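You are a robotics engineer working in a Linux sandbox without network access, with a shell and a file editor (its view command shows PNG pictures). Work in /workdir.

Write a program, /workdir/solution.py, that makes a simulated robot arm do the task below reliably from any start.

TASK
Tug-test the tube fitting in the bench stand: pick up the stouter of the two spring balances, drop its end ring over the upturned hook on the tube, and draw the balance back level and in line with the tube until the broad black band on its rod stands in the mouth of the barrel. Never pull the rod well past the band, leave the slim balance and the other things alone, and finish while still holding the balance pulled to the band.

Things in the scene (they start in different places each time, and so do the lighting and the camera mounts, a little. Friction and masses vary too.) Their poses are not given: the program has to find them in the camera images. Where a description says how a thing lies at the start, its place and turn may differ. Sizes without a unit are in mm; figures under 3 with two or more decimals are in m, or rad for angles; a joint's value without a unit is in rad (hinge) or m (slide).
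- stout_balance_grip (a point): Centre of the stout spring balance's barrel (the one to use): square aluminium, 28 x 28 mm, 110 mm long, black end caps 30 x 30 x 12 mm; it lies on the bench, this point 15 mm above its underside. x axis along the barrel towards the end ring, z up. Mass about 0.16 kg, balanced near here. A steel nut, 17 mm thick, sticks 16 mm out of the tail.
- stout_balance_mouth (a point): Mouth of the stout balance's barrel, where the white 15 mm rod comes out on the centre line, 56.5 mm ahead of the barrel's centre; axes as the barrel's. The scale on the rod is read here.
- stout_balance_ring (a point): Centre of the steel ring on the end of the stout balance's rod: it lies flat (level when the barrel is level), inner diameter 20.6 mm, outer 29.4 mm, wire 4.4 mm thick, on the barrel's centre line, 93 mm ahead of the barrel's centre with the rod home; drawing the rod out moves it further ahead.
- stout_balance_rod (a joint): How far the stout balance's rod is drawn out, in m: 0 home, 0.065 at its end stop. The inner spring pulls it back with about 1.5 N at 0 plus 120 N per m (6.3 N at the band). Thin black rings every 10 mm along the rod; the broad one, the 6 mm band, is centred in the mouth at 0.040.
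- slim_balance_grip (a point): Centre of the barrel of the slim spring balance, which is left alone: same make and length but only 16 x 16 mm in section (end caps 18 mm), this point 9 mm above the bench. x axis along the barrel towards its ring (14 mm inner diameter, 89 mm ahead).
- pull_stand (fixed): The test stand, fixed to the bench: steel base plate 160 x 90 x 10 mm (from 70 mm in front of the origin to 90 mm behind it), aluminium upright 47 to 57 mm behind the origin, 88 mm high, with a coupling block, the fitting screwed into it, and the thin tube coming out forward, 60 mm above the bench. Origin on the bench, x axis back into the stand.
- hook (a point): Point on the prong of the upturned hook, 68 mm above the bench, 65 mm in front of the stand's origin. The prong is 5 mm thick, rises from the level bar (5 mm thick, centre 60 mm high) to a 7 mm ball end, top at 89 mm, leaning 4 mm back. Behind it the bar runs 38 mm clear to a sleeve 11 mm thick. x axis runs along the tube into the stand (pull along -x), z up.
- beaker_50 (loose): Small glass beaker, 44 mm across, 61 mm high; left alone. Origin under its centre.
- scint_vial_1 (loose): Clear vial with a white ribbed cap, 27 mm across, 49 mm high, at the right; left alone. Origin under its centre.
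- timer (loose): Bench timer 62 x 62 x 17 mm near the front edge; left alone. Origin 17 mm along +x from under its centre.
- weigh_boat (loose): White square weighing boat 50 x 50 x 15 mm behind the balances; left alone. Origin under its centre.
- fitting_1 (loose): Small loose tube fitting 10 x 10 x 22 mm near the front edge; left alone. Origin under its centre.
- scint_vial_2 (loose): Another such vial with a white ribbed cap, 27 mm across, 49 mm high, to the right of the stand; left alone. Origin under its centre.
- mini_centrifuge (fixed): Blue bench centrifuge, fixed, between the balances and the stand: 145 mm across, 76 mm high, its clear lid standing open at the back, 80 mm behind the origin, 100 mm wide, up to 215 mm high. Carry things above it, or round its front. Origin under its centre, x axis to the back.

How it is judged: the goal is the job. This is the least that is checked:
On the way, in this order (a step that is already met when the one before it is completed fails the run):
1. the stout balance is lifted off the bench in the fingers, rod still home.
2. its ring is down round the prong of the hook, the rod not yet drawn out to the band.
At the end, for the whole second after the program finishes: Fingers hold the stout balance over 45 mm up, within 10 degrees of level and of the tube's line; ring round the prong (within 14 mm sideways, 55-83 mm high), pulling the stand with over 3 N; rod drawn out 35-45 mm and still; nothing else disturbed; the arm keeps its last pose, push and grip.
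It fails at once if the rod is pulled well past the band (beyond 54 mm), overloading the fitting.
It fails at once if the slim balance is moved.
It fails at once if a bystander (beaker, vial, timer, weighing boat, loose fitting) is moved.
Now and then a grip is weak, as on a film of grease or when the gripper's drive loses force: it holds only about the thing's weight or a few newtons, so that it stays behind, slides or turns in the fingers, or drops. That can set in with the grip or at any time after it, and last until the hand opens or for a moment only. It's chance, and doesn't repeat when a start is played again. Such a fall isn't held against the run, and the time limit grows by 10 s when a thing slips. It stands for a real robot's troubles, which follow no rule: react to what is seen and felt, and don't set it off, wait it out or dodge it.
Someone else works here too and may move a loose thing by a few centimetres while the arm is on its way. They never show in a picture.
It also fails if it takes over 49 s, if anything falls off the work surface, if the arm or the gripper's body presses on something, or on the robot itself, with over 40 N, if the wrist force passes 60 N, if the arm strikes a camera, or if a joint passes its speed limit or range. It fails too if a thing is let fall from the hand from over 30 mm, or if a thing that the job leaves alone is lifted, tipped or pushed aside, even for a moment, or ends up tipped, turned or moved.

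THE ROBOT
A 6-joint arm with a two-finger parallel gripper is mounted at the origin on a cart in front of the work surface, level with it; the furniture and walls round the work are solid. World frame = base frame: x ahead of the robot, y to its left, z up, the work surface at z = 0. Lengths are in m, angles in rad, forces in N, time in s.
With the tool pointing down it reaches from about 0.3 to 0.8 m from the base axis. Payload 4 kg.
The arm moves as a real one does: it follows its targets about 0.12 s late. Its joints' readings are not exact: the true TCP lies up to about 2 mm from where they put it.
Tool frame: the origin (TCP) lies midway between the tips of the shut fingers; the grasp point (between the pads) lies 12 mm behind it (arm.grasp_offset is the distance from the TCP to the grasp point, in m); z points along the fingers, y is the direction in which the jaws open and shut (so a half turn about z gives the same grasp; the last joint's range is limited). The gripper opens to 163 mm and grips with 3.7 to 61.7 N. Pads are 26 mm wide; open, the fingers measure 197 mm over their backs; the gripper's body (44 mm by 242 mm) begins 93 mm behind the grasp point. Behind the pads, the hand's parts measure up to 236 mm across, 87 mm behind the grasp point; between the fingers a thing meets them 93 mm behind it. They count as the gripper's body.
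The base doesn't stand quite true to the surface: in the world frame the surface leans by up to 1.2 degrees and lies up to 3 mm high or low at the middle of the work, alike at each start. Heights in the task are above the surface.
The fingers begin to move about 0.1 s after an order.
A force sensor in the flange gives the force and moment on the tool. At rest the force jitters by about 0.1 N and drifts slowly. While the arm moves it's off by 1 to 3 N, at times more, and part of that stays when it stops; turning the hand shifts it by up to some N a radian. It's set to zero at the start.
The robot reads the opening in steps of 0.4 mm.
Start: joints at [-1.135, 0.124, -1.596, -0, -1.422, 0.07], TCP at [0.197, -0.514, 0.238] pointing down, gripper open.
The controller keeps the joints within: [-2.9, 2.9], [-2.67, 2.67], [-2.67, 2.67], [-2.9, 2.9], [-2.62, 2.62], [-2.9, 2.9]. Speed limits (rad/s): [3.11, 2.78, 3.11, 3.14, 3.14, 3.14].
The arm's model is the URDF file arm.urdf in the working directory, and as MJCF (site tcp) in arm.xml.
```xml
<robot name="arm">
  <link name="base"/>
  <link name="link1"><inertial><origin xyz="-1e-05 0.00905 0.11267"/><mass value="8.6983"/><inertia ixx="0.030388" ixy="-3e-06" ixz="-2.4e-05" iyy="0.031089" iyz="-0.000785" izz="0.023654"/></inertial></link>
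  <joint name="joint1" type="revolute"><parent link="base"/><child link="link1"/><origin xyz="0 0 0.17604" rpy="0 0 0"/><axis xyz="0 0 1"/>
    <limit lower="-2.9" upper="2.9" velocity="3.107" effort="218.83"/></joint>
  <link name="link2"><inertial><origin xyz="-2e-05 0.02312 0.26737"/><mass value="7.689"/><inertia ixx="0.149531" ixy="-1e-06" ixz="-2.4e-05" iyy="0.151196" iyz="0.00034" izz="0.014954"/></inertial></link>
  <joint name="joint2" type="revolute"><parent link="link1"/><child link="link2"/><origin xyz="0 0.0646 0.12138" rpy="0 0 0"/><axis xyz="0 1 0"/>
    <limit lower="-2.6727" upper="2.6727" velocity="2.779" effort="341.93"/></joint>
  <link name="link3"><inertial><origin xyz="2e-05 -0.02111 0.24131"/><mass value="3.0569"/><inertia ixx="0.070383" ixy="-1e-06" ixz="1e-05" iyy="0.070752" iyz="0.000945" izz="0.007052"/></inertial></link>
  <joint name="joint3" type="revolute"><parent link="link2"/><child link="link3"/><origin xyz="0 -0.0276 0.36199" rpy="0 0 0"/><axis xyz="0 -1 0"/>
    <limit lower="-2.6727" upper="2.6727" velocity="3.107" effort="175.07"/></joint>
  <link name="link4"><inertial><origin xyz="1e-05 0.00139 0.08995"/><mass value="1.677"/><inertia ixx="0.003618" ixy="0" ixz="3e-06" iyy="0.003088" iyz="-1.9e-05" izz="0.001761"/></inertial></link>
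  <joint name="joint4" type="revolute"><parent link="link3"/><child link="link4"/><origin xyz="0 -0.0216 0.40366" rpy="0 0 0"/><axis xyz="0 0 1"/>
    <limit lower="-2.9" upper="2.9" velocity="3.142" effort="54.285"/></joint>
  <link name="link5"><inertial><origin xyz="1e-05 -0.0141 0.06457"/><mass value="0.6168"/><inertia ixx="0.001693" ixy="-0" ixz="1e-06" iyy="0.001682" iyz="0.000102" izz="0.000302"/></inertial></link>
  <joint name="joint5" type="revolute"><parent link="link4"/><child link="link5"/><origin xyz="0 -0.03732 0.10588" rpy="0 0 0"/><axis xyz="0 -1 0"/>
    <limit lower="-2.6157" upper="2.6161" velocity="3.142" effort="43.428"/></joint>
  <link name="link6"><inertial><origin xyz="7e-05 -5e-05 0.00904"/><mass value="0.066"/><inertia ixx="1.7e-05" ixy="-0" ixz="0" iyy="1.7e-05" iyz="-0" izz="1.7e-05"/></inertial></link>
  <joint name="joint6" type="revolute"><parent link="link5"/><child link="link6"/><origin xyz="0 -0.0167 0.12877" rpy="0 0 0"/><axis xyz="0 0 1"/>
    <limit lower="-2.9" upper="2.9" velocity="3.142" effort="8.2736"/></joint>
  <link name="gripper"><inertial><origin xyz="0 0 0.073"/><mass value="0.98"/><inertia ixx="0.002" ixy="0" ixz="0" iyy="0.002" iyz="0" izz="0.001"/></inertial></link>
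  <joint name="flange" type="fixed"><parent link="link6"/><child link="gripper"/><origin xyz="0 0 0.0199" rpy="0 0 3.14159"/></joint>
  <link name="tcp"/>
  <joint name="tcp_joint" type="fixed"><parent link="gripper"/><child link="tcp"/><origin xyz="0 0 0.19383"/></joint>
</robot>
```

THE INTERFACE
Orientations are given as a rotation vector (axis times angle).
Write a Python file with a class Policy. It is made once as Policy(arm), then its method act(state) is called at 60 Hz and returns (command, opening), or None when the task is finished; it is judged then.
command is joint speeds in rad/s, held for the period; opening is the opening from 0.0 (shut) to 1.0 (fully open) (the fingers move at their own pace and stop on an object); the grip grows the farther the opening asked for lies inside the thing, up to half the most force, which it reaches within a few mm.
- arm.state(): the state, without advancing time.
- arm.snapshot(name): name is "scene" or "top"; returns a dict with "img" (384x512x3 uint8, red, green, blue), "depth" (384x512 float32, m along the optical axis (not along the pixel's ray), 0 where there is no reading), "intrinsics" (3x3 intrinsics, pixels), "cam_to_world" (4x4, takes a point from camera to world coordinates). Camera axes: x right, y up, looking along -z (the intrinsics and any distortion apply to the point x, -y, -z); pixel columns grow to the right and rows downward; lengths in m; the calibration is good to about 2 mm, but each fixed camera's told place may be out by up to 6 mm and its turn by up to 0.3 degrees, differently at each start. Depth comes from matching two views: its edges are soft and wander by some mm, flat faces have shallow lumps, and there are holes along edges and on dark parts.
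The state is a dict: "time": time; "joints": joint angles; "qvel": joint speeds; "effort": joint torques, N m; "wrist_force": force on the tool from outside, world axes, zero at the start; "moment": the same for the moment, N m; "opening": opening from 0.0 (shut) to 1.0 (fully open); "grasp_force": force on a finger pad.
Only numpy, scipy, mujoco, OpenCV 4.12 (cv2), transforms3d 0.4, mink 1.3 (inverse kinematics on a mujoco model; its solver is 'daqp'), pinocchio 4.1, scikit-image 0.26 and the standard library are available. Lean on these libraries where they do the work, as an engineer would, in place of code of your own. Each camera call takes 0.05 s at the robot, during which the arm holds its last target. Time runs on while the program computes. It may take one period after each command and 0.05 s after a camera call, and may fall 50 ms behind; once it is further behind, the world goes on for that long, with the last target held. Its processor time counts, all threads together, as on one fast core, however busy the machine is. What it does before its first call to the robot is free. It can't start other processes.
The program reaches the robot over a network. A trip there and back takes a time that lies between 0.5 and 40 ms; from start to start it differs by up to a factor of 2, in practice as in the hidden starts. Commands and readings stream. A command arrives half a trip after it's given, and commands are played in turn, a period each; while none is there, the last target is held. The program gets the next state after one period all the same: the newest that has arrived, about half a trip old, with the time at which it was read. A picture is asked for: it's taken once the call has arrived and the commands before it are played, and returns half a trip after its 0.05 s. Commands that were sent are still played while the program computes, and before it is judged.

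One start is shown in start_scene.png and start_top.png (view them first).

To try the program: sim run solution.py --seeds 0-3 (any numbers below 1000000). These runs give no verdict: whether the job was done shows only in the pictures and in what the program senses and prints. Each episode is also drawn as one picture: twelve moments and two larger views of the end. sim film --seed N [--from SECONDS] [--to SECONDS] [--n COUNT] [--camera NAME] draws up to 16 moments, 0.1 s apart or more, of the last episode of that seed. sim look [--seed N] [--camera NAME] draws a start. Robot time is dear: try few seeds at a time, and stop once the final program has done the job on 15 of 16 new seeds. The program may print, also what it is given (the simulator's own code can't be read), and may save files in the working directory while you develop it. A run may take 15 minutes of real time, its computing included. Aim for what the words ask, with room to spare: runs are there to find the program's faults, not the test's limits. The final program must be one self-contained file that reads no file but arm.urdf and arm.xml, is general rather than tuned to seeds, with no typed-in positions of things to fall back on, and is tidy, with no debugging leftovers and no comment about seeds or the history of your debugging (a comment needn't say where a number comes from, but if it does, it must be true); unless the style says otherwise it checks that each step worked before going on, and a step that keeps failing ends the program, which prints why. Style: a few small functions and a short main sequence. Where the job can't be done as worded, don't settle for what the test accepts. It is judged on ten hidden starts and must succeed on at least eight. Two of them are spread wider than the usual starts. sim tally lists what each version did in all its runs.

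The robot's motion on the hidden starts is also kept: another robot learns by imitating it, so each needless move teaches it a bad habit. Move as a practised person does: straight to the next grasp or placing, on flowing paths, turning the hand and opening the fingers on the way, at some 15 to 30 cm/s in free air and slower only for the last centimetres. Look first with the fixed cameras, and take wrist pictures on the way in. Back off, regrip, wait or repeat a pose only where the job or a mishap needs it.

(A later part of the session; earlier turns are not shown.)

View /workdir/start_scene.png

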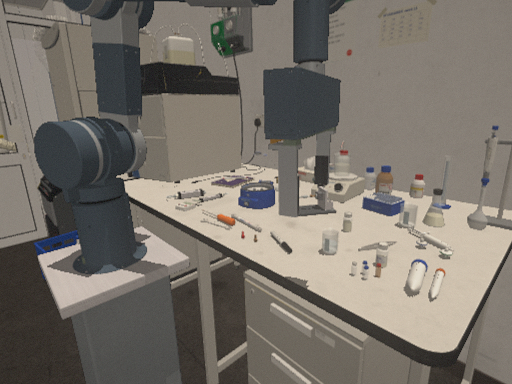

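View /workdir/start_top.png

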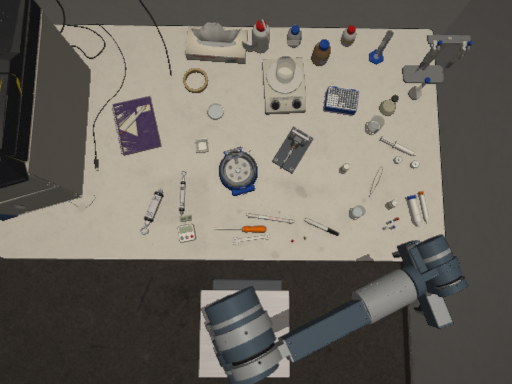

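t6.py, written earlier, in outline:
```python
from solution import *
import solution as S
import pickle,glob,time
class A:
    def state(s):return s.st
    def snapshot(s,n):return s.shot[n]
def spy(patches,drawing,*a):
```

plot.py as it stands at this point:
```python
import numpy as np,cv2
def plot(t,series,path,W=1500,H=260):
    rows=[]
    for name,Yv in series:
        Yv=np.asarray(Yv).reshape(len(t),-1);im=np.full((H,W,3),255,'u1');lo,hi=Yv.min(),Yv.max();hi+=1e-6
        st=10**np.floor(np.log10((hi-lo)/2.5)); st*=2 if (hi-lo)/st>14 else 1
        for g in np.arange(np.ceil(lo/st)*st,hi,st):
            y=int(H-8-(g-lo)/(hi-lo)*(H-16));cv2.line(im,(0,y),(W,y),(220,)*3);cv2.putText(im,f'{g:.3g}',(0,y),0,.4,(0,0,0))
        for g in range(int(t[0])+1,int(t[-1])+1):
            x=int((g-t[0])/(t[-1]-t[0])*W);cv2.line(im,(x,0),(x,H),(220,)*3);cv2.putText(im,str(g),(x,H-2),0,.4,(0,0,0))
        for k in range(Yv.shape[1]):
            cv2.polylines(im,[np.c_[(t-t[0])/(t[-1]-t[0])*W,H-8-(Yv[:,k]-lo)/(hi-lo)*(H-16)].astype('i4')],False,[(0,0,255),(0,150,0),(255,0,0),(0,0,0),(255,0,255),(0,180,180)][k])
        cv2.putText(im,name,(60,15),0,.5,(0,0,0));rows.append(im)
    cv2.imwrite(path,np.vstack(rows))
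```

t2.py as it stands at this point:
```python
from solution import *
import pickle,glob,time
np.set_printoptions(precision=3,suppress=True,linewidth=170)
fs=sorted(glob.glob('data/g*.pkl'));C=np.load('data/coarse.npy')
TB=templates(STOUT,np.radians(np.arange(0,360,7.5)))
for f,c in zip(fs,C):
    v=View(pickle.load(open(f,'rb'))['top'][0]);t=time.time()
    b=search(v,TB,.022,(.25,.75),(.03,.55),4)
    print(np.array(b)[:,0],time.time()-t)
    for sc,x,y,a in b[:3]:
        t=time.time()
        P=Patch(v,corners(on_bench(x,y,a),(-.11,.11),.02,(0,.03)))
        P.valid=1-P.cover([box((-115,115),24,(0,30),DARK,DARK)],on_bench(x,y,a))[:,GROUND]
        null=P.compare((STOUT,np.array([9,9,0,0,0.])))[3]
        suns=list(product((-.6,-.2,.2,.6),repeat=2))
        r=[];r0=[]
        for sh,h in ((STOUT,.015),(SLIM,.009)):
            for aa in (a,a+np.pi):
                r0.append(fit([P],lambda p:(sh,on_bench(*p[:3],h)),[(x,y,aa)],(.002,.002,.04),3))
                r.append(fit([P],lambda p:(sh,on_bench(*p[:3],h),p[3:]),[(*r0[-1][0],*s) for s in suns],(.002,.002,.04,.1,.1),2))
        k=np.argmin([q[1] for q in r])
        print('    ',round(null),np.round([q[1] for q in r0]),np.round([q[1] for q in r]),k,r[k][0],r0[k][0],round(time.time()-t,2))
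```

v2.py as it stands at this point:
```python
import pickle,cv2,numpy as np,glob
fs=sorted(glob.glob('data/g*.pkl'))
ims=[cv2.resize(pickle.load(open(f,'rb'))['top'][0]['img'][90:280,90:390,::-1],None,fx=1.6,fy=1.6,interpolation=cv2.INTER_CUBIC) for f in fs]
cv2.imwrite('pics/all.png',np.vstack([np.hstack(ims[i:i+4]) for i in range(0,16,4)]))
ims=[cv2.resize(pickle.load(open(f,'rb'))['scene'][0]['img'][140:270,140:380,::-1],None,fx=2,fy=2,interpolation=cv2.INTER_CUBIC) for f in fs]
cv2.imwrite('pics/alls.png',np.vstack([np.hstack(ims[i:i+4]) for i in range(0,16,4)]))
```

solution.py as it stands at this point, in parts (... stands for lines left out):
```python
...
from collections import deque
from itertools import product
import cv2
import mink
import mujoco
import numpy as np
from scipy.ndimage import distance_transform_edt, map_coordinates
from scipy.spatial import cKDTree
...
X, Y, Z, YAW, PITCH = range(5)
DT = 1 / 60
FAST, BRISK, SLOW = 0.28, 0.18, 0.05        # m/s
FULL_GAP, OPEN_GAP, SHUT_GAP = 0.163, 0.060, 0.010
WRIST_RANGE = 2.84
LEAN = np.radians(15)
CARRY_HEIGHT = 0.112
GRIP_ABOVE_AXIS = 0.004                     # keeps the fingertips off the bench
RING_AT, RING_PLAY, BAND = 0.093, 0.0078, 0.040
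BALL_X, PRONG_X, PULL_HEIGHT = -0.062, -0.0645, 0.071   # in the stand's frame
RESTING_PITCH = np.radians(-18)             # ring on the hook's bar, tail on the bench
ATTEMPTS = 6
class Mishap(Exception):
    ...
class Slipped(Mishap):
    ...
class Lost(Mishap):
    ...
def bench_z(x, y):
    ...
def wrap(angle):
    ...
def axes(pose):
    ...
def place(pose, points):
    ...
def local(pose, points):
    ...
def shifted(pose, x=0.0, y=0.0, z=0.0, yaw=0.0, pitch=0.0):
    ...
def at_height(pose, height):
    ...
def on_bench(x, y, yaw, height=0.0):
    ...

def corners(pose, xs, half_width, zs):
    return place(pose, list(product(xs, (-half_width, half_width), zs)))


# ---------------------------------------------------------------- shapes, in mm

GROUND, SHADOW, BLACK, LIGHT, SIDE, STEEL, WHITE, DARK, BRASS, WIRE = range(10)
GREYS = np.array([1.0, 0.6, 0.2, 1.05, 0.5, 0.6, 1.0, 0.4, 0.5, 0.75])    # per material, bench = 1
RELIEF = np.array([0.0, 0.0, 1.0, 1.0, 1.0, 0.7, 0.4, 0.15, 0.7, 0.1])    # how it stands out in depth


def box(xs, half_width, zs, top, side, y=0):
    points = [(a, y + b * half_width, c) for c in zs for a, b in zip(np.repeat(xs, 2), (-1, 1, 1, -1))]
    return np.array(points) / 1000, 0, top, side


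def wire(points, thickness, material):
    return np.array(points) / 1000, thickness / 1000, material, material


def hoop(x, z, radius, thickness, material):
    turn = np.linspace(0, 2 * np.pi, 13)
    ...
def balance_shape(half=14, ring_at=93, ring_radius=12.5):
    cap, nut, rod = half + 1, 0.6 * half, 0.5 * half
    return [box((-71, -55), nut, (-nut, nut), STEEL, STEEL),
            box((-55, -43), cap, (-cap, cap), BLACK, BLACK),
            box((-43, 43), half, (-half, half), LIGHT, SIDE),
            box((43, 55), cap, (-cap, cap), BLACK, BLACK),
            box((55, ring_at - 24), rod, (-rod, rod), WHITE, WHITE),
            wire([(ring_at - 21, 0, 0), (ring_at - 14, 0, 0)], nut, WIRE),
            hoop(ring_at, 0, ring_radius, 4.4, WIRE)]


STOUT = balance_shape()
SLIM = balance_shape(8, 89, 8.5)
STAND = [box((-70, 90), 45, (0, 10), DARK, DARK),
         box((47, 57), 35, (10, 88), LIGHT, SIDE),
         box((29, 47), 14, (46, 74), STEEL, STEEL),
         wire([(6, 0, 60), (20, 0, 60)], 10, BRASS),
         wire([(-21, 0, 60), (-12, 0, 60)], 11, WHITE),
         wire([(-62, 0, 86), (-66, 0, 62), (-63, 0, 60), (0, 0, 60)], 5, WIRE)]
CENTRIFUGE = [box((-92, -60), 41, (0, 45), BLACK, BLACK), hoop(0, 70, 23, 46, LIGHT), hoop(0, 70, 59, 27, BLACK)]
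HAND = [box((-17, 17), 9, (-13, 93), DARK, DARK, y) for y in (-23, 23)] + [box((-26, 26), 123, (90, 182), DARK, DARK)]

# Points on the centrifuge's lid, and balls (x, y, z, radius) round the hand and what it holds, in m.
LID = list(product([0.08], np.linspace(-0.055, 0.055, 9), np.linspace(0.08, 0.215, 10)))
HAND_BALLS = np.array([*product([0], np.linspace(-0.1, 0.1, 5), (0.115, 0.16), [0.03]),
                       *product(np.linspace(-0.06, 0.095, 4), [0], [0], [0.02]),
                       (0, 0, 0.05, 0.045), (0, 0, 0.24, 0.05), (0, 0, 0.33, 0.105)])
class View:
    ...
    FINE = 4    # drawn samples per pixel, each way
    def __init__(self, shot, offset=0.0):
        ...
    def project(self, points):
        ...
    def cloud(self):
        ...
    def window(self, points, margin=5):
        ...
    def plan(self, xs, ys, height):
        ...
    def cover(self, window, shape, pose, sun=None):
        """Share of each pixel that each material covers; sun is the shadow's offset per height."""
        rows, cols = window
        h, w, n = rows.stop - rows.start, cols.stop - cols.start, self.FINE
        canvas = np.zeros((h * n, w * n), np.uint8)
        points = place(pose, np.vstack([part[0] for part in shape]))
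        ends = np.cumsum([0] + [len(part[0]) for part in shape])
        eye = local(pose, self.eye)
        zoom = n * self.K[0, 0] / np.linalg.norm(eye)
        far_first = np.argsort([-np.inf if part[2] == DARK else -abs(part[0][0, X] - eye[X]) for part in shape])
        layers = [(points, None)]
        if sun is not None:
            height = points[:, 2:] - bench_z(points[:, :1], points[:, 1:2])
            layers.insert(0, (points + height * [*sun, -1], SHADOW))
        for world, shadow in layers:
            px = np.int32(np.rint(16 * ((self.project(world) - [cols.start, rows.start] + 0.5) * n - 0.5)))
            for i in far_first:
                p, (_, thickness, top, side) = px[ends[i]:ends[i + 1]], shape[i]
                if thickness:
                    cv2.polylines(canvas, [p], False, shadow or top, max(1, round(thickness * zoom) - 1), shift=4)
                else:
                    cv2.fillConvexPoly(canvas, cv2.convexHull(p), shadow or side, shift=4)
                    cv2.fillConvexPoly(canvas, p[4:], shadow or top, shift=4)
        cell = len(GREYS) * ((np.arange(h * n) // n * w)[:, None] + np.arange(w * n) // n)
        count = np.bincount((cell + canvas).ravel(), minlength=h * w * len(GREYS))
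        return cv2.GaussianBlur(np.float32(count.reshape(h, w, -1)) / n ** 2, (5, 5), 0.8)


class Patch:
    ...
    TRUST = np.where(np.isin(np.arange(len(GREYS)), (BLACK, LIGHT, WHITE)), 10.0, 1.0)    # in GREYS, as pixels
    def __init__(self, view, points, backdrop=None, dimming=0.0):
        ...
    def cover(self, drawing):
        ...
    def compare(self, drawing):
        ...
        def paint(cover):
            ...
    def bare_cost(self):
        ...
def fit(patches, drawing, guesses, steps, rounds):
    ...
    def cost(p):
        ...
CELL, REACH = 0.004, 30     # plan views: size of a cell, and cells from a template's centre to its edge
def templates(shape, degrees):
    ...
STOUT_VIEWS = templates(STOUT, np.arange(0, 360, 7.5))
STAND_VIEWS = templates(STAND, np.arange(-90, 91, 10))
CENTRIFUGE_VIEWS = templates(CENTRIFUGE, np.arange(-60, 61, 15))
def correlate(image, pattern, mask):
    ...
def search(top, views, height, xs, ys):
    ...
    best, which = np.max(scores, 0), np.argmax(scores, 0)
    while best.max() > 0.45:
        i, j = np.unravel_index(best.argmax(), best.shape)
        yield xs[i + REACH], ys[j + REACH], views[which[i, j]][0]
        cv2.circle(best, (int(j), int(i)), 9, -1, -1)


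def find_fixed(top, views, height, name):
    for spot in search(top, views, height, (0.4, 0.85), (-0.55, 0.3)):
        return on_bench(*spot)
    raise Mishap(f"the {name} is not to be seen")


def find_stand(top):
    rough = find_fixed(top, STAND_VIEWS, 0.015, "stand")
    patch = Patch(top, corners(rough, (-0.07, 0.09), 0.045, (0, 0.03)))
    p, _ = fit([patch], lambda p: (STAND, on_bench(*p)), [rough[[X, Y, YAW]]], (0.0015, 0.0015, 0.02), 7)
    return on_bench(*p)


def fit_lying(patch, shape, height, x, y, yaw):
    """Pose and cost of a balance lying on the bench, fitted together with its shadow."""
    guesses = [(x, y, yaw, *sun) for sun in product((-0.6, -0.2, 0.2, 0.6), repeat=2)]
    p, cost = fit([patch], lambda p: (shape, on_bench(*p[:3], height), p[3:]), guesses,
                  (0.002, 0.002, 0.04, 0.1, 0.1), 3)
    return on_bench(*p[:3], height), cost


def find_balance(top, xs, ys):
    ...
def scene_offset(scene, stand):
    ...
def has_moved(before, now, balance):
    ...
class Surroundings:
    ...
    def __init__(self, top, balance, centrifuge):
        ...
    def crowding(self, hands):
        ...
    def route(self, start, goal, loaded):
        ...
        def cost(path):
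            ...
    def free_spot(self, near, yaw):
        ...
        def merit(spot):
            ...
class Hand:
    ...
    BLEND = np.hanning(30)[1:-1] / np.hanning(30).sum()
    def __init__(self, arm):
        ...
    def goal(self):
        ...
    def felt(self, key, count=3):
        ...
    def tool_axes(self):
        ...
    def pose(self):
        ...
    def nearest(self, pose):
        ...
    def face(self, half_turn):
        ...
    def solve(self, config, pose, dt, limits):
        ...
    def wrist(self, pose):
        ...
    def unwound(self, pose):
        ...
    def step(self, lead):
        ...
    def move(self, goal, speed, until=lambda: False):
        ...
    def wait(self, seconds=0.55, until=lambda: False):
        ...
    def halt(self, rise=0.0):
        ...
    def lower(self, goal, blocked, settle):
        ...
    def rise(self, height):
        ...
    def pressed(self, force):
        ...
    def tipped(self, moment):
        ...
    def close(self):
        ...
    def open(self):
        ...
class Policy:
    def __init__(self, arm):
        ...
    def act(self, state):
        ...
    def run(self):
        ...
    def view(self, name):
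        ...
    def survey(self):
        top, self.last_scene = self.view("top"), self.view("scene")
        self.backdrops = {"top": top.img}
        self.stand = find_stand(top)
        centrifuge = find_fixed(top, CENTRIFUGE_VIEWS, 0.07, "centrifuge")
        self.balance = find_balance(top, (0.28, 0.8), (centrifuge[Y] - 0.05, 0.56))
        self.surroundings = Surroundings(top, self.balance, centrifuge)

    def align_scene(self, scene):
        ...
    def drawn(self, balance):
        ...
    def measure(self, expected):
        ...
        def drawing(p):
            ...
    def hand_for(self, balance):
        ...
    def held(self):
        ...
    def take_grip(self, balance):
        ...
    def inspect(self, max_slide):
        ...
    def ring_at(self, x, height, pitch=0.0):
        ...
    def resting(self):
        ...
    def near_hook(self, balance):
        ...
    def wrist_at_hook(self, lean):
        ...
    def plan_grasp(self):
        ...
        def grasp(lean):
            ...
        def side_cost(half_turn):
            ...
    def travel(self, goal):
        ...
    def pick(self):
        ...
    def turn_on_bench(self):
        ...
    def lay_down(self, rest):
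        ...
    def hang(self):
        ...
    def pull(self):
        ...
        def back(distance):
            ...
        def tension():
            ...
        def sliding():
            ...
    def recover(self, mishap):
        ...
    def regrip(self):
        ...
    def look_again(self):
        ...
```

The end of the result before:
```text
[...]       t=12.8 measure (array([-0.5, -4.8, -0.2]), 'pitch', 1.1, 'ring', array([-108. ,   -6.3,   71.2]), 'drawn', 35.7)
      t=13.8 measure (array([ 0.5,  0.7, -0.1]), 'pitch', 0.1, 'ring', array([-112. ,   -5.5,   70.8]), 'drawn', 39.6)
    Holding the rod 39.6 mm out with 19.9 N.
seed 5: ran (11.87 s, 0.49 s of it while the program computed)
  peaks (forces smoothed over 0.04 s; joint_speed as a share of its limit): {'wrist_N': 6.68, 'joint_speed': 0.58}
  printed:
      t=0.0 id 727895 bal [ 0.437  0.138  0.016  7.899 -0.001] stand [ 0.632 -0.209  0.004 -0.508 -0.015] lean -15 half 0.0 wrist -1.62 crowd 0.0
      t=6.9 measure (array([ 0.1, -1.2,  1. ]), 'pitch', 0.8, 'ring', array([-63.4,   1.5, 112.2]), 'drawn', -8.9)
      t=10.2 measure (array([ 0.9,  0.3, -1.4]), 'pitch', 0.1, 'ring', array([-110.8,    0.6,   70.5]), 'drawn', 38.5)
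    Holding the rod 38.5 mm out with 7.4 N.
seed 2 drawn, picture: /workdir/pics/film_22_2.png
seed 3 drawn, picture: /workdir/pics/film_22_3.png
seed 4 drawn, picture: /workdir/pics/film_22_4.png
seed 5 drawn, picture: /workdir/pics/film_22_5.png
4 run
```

```bash
cd /workdir; cat > rp.py <<'E'
import sys
from t6 import *
from plot import plot
def load(i):
    d=pickle.load(open(f'data/r{i}.pkl','rb'));return d
def policy(d):
    a=A();a.shot={n:s for n,s,_ in d['shots'][:2]};a.st=d['shots'][0][2];P=Policy(a);P.survey();return a,P
def track(d,P):
    t=np.array([l[0]['time'] for l in d['log']]);ps=[]
    for l in d['log']:P.hand.states.append(l[0]);ps.append(P.hand.pose())
    return t,np.array(ps)
if __name__=='__main__':
    rows=[]
    for i in sys.argv[1:]:
        d=load(i);a,P=policy(d);st=d['stand'];log=d['log']
        t,ps=track(d,P);G=lambda k:np.array([l[0][k] for l in log])
        plot(t,[('F',G('wrist_force')@axes(st)),('M',G('moment')@axes(st)),('grip',np.c_[G('grasp_force'),G('opening')*163].clip(0,65)),('pos',np.clip(local(st,ps[:,:3])*1000+[150,0,0],-80,150)),('speed',np.r_[0,np.linalg.norm(np.diff(ps[:,:3],axis=0),axis=1)/np.maximum(np.diff(t),1e-2)])],f'pics/p{i}.png',H=220)
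        P.align_scene(View(d['shots'][2][1]));print(i,P.offsets);o=show();rows.append(np.hstack([o[0],o[0]*0]))
        for m in d['meas']:
            a.shot={n:s for n,s,_ in d['shots'][m['k']:m['k']+2]};P.hand.pose=lambda:m['hand'];P.hooked=m['hooked'];e=m['e'];r=P.measure(e)
            print(m['t'],None if r is None else (local(e,r[:3])*1000,np.degrees(r[4]-e[4]),local(P.stand,place(r,(RING_AT,0,0)))*1000,P.drawn(r)));rows.append(np.hstack(show()))
    while len(rows)%2:rows.append(rows[0]*0)
    n=len(rows)//2
    cv2.imwrite('pics/o.png',cv2.resize(np.clip(np.hstack([np.vstack(rows[:n]),np.vstack(rows[n:])]),0,255).astype('u1')[...,::-1],None,fx=3,fy=3,interpolation=cv2.INTER_NEAREST))
E
python3 rp.py 727997
python3 - <<'E'
from rp import *
for i,tm in ((727961,3.7),(727998,3.2)):
    d=load(i);a,P=policy(d);t,ps=track(d,P)
    for x in (tm-.05,tm,tm+.05):
        k=np.searchsorted(t,x);print(ps[k],P.balance,np.linalg.norm(ps[k,:3]-P.balance[:3]),np.linalg.norm(ps[k,:2]-P.balance[:2]))
    print([s[2]['time'] for s in d['shots']])
d=load(727997);m=d['meas'];o=[]
for x in m:
    v=View(d['shots'][x['k']+1][1]);p=v.project(place(d['stand'],(-.07,0,.08))).astype(int)
    o.append(cv2.resize(d['shots'][x['k']+1][1]['img'][p[1]-28:p[1]+28,p[0]-28:p[0]+28,::-1],None,fx=8,fy=8,interpolation=cv2.INTER_CUBIC))
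cv2.imwrite('pics/z.png',np.hstack(o))
E
```

View /workdir/pics/o.png

View /workdir/pics/z.png

View /workdir/pics/p727997.png

```text
727997 {'top': 0.0, 'scene': array([ 0.011, -0.01 , -0.001])}
    cost [(1502, 3394)]
7.7667 (array([15.344, -6.081,  0.197]), np.float64(0.27351144440547204), array([-47.845,  -5.392, 112.464]), np.float64(-0.024456326399674155))
    cost [(125, 300), (200, 202)]
9.575 (array([ 0.704,  5.074, -0.561]), np.float64(-0.5344003977600836), array([-60.382,   5.876, 114.469]), np.float64(-0.011925523298746271))
    cost [(104, 289), (150, 172)]
12.7917 (array([-0.459, -4.791, -0.193]), np.float64(1.139569910369842), array([-107.989,   -6.279,   71.23 ]), np.float64(0.03568113340736495))
    cost [(201, 515), (187, 111)]
13.8417 (array([ 0.469,  0.741, -0.095]), np.float64(0.11642469291650365), array([-111.96 ,   -5.508,   70.813]), np.float64(0.03964945902113104))
    cost [(208, 531), (241, 172)]
[ 0.462  0.262  0.146 -1.19  -0.147] [ 0.514  0.412  0.018  5.098 -0.005] 0.20414811849309852 0.15901074620727332
[ 0.465  0.27   0.145 -1.19  -0.148] [ 0.514  0.412  0.018  5.098 -0.005] 0.19634161332056263 0.1498293930541483
[ 0.469  0.283  0.143 -1.189 -0.151] [ 0.514  0.412  0.018  5.098 -0.005] 0.184858247718395 0.136028850181159
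[0.05, 0.1, 4.3333, 6.7667, 6.825, 9.15, 13.4167, 13.4667, 16.8167, 16.8667]
[ 0.354  0.133  0.159 -0.912 -0.194] [ 0.416  0.386  0.016  5.488 -0.011] 0.2974161917426683 0.2609934546298532
[ 0.357  0.146  0.157 -0.906 -0.198] [ 0.416  0.386  0.016  5.488 -0.011] 0.2845047629779103 0.2472478265118672
[ 0.36   0.159  0.155 -0.9   -0.202] [ 0.416  0.386  0.016  5.488 -0.011] 0.2716819449373502 0.23349458574032173
[0.05, 0.1, 4.1917, 6.4083, 6.4583, 8.6583, 13.125, 13.175, 16.525, 16.575]
```

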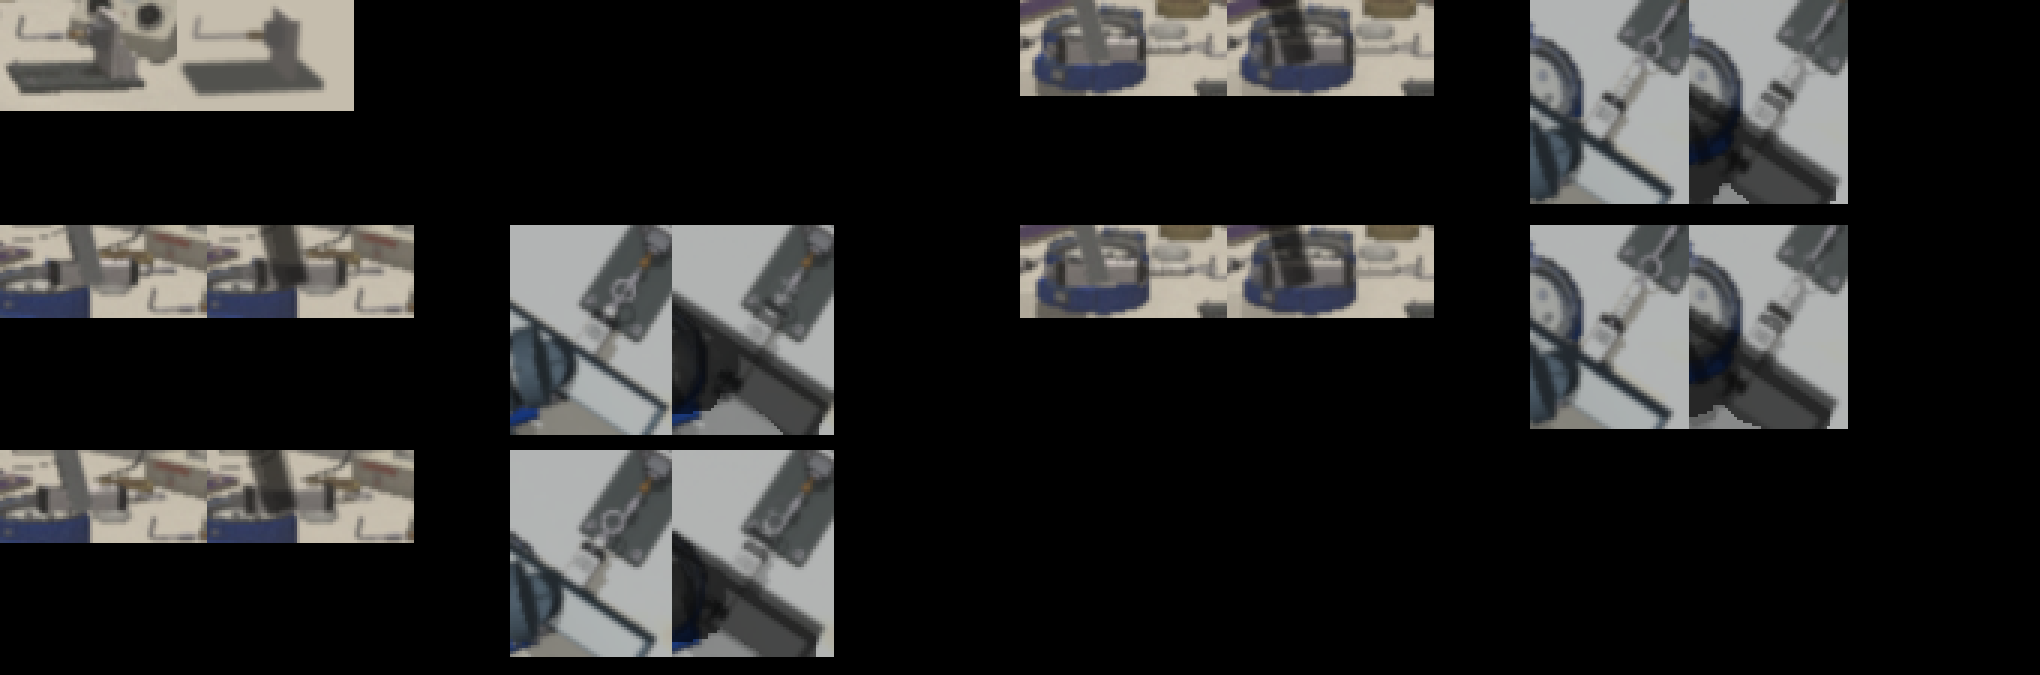

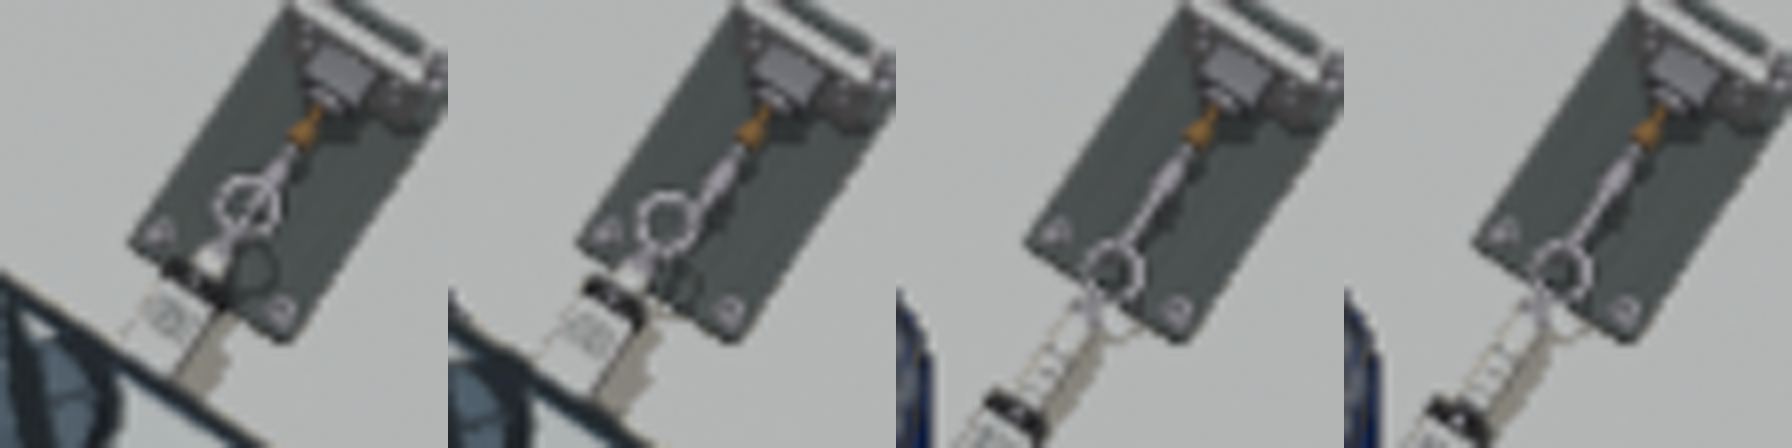

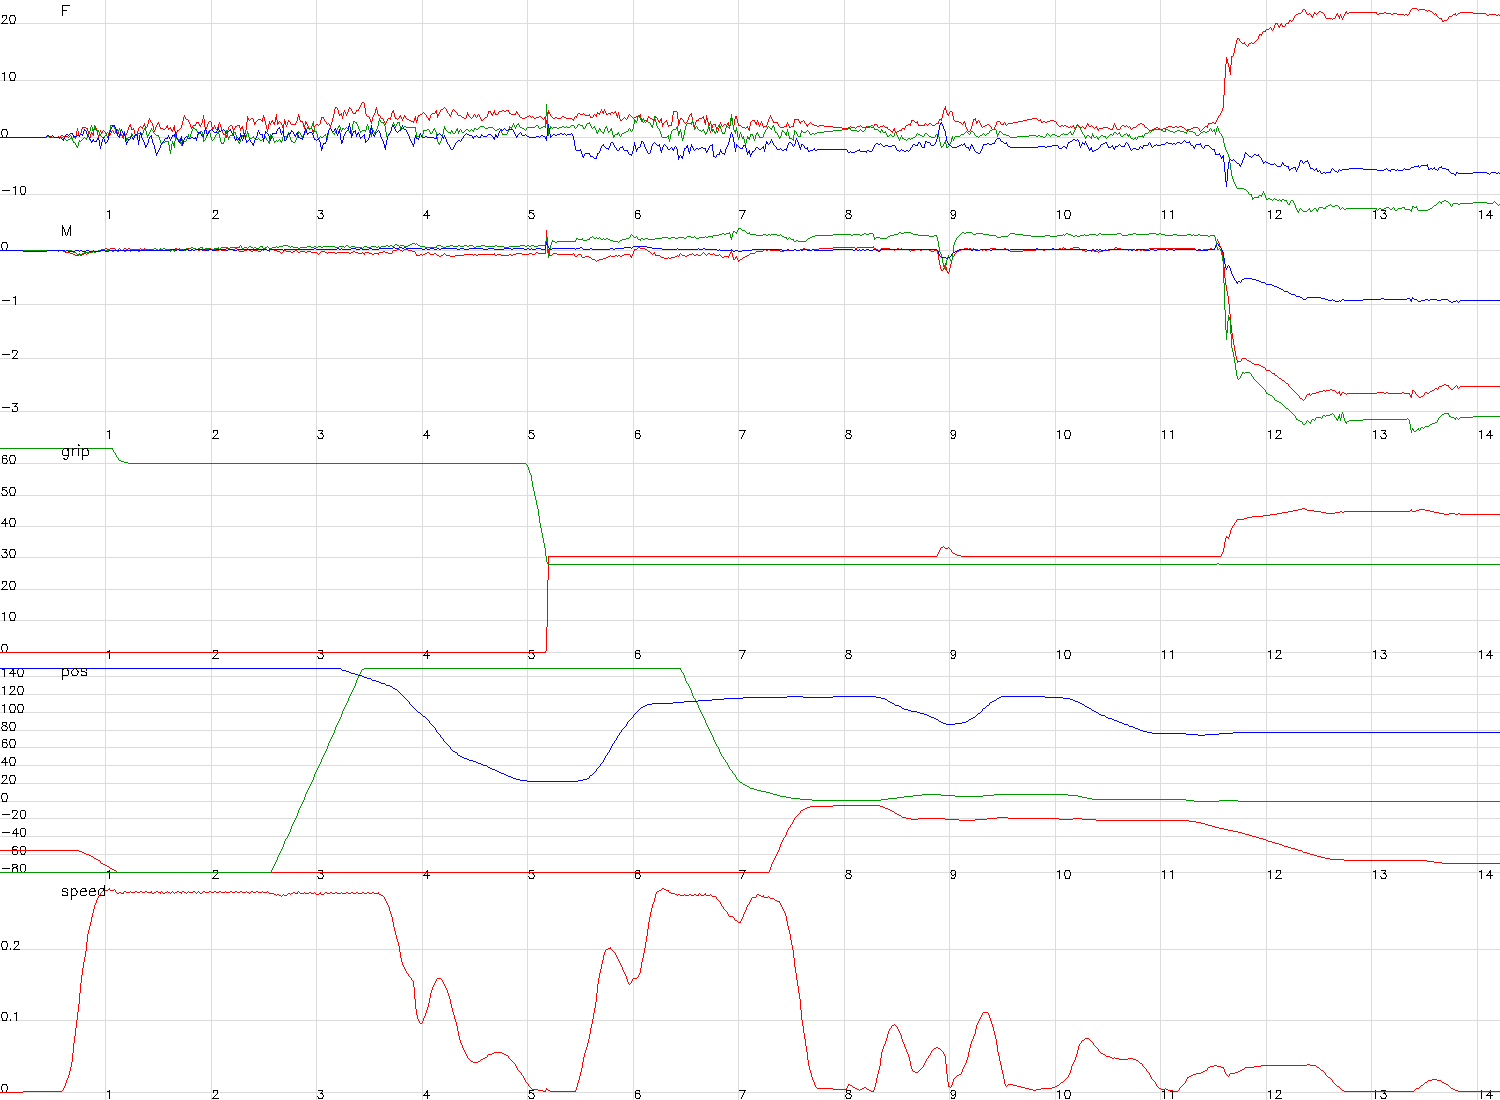

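```bash
cd /workdir; python3 - <<'E'
s=open('solution.py').read()
s=s.replace('''def wire(points''','''def drum(radius, zs, material):
    turn = np.linspace(0, 2 * np.pi, 24, endpoint=False)
    return np.array([(radius * np.cos(a), radius * np.sin(a), z) for z in zs for a in turn]) / 1000, 0, material, material


def wire(points''')
s=s.replace("cv2.fillConvexPoly(canvas, p[4:],","cv2.fillConvexPoly(canvas, p[len(p) // 2:],")
s=s.replace("CENTRIFUGE = [box((-92, -60), 41, (0, 45), BLACK, BLACK), hoop(0, 70, 23, 46, LIGHT), hoop(0, 70, 59, 27, BLACK)]",
"CENTRIFUGE = [drum(72, (0, 35), BLUE), box((-88, -60), 40, (0, 40), BLUE, BLUE), drum(68, (0, 76), BLUE),\n              drum(44, (68, 70), LIGHT)]")
s=s.replace("BRASS, WIRE = range(10)","BRASS, WIRE, BLUE = range(11)").replace("0.5, 0.75])  ","0.5, 0.75, 0.3])  ").replace("0.7, 0.1])  ","0.7, 0.1, 1.0])  ")
s=s.replace("far_first = np.argsort([-np.inf if part[2] == DARK else -abs(part[0][0, X] - eye[X]) for part in shape])",
"bases_then_far = np.argsort([-np.inf if part[2] in (DARK, BLUE) else -abs(part[0][0, X] - eye[X]) for part in shape])").replace("in far_first:","in bases_then_far:")
a=s.index("def find_fixed");b=s.index("def fit_lying")
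s=s[:a]+'''def find_fixed(top, shape, views, height, name):
    for x, y, yaw in search(top, views, height, (0.4, 0.85), (-0.55, 0.3)):
        patch = Patch(top, place(on_bench(x, y, yaw), np.vstack([part[0] for part in shape])))
        guesses = np.add((x, y, yaw), list(product((-0.004, 0, 0.004), (-0.004, 0, 0.004), (-0.06, 0, 0.06))))
        return on_bench(*fit([patch], lambda p: (shape, on_bench(*p)), guesses, (0.0015, 0.0015, 0.02), 5)[0])
    raise Mishap(f"the {name} is not to be seen")


'''+s[b:]
s=s.replace("find_stand(top)",'find_fixed(top, STAND, STAND_VIEWS, 0.015, "stand")').replace("find_fixed(top, CENTRIFUGE_VIEWS,","find_fixed(top, CENTRIFUGE, CENTRIFUGE_VIEWS,")
open('solution.py','w').write(s)
E
cat > t7.py <<'E'
from t6 import *
C=np.load('data/coarse.npy');o=[]
for k,f in enumerate(sorted(glob.glob('data/g*.pkl'))):
    v=View(pickle.load(open(f,'rb'))['top'][0])
    r=list(zip(range(2),search(v,STAND_VIEWS,.015,(0.4, 0.85), (-0.55, 0.3))))
    st=find_fixed(v,STAND,STAND_VIEWS,.015,'s');a=show()[0][:,:120]
    c=find_fixed(v,CENTRIFUGE,CENTRIFUGE_VIEWS,.07,'s');b=show()[0][:,:130];o.append(np.hstack([a,b]))
    print(np.array([x[1] for x in r]).ravel(),st[[0,1,3]],C[k,9:11],c[[0,1,3]],local(st,c[:3])[:2],find_balance(v,(.28,.8),(-.02,.56))[[0,1,3]])
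cv2.imwrite('pics/o.png',cv2.resize(np.clip(np.vstack([np.hstack(o[i:i+4]) for i in range(0,16,4)]),0,255).astype('u1')[...,::-1],None,fx=2,fy=2,interpolation=cv2.INTER_NEAREST))
E
python3 t7.py | grep -v cost
```

View /workdir/pics/o.png

```text
[ 0.664 -0.206 -0.175] [ 0.661 -0.205 -0.175] [ 0.66  -0.206] [0.576 0.039 0.256] [-0.126  0.226] [0.439 0.252 6.192]
[ 0.66  -0.254 -0.698] [ 0.655 -0.252 -0.648] [ 0.654 -0.251] [0.585 0.03  0.315] [-0.226  0.183] [0.431 0.404 0.422]
[ 0.584 -0.226 -0.349] [ 0.575 -0.223 -0.359] [ 0.567 -0.221] [0.58  0.024 0.275] [-0.082  0.232] [0.416 0.386 5.488]
[ 0.572 -0.198 -0.524] [ 0.57  -0.195 -0.606] [ 0.57  -0.194] [0.587 0.032 0.226] [-0.116  0.196] [0.514 0.412 5.098]
[ 0.696 -0.17  -0.698  0.664 -0.15  -0.698] [ 0.69  -0.168 -0.613] [ 0.678 -0.161] [0.574 0.031 0.265] [-0.21   0.096] [0.49  0.278 6.186]
[ 0.632 -0.21  -0.524  0.664 -0.23  -0.524] [ 0.632 -0.209 -0.506] [ 0.63  -0.209] [0.579 0.029 0.28 ] [-0.162  0.183] [0.437 0.138 7.899]
[ 0.648 -0.182 -0.524] [ 0.639 -0.179 -0.461] [ 0.633 -0.176] [0.582 0.028 0.261] [-0.142  0.16 ] [0.52  0.309 6.074]
[ 0.62  -0.226 -0.524  0.652 -0.246 -0.524] [ 0.619 -0.227 -0.536] [ 0.621 -0.227] [0.585 0.032 0.286] [-0.162  0.205] [0.567 0.291 3.307]
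[ 0.688 -0.218 -0.349] [ 0.688 -0.219 -0.265] [ 0.684 -0.218] [0.588 0.032 0.231] [-0.162  0.216] [0.573 0.347 4.045]
[ 0.648 -0.162 -0.349] [ 0.648 -0.163 -0.26 ] [ 0.648 -0.164] [0.579 0.028 0.31 ] [-0.116  0.167] [0.512 0.175 1.321]
[ 0.648 -0.322 -0.524  0.616 -0.302 -0.524] [ 0.64  -0.315 -0.572] [ 0.633 -0.311] [0.581 0.035 0.248] [-0.239  0.262] [0.543 0.309 1.21 ]
[ 0.588 -0.334 -0.698  0.832 -0.382  1.047] [ 0.589 -0.334 -0.631] [ 0.588 -0.332] [0.571 0.03  0.318] [-0.229  0.283] [0.606 0.216 3.802]
[ 0.624 -0.23  -0.524  0.656 -0.25  -0.524] [ 0.623 -0.229 -0.564] [ 0.624 -0.23 ] [0.582 0.035 0.296] [-0.175  0.201] [0.479 0.25  1.399]
[ 0.732 -0.186 -0.524] [ 0.723 -0.179 -0.515] [ 0.717 -0.176] [0.587 0.032 0.231] [-0.222  0.117] [0.485 0.352 1.22 ]
[ 0.672 -0.17  -0.175] [ 0.671 -0.168 -0.216] [ 0.669 -0.167] [0.578 0.037 0.246] [-0.134  0.181] [0.428 0.306 1.961]
[ 0.668 -0.258 -0.524  0.848 -0.37   1.222] [ 0.665 -0.256 -0.622] [ 0.663 -0.254] [0.578 0.035 0.279] [-0.24   0.186] [0.468 0.289 4.849]
```

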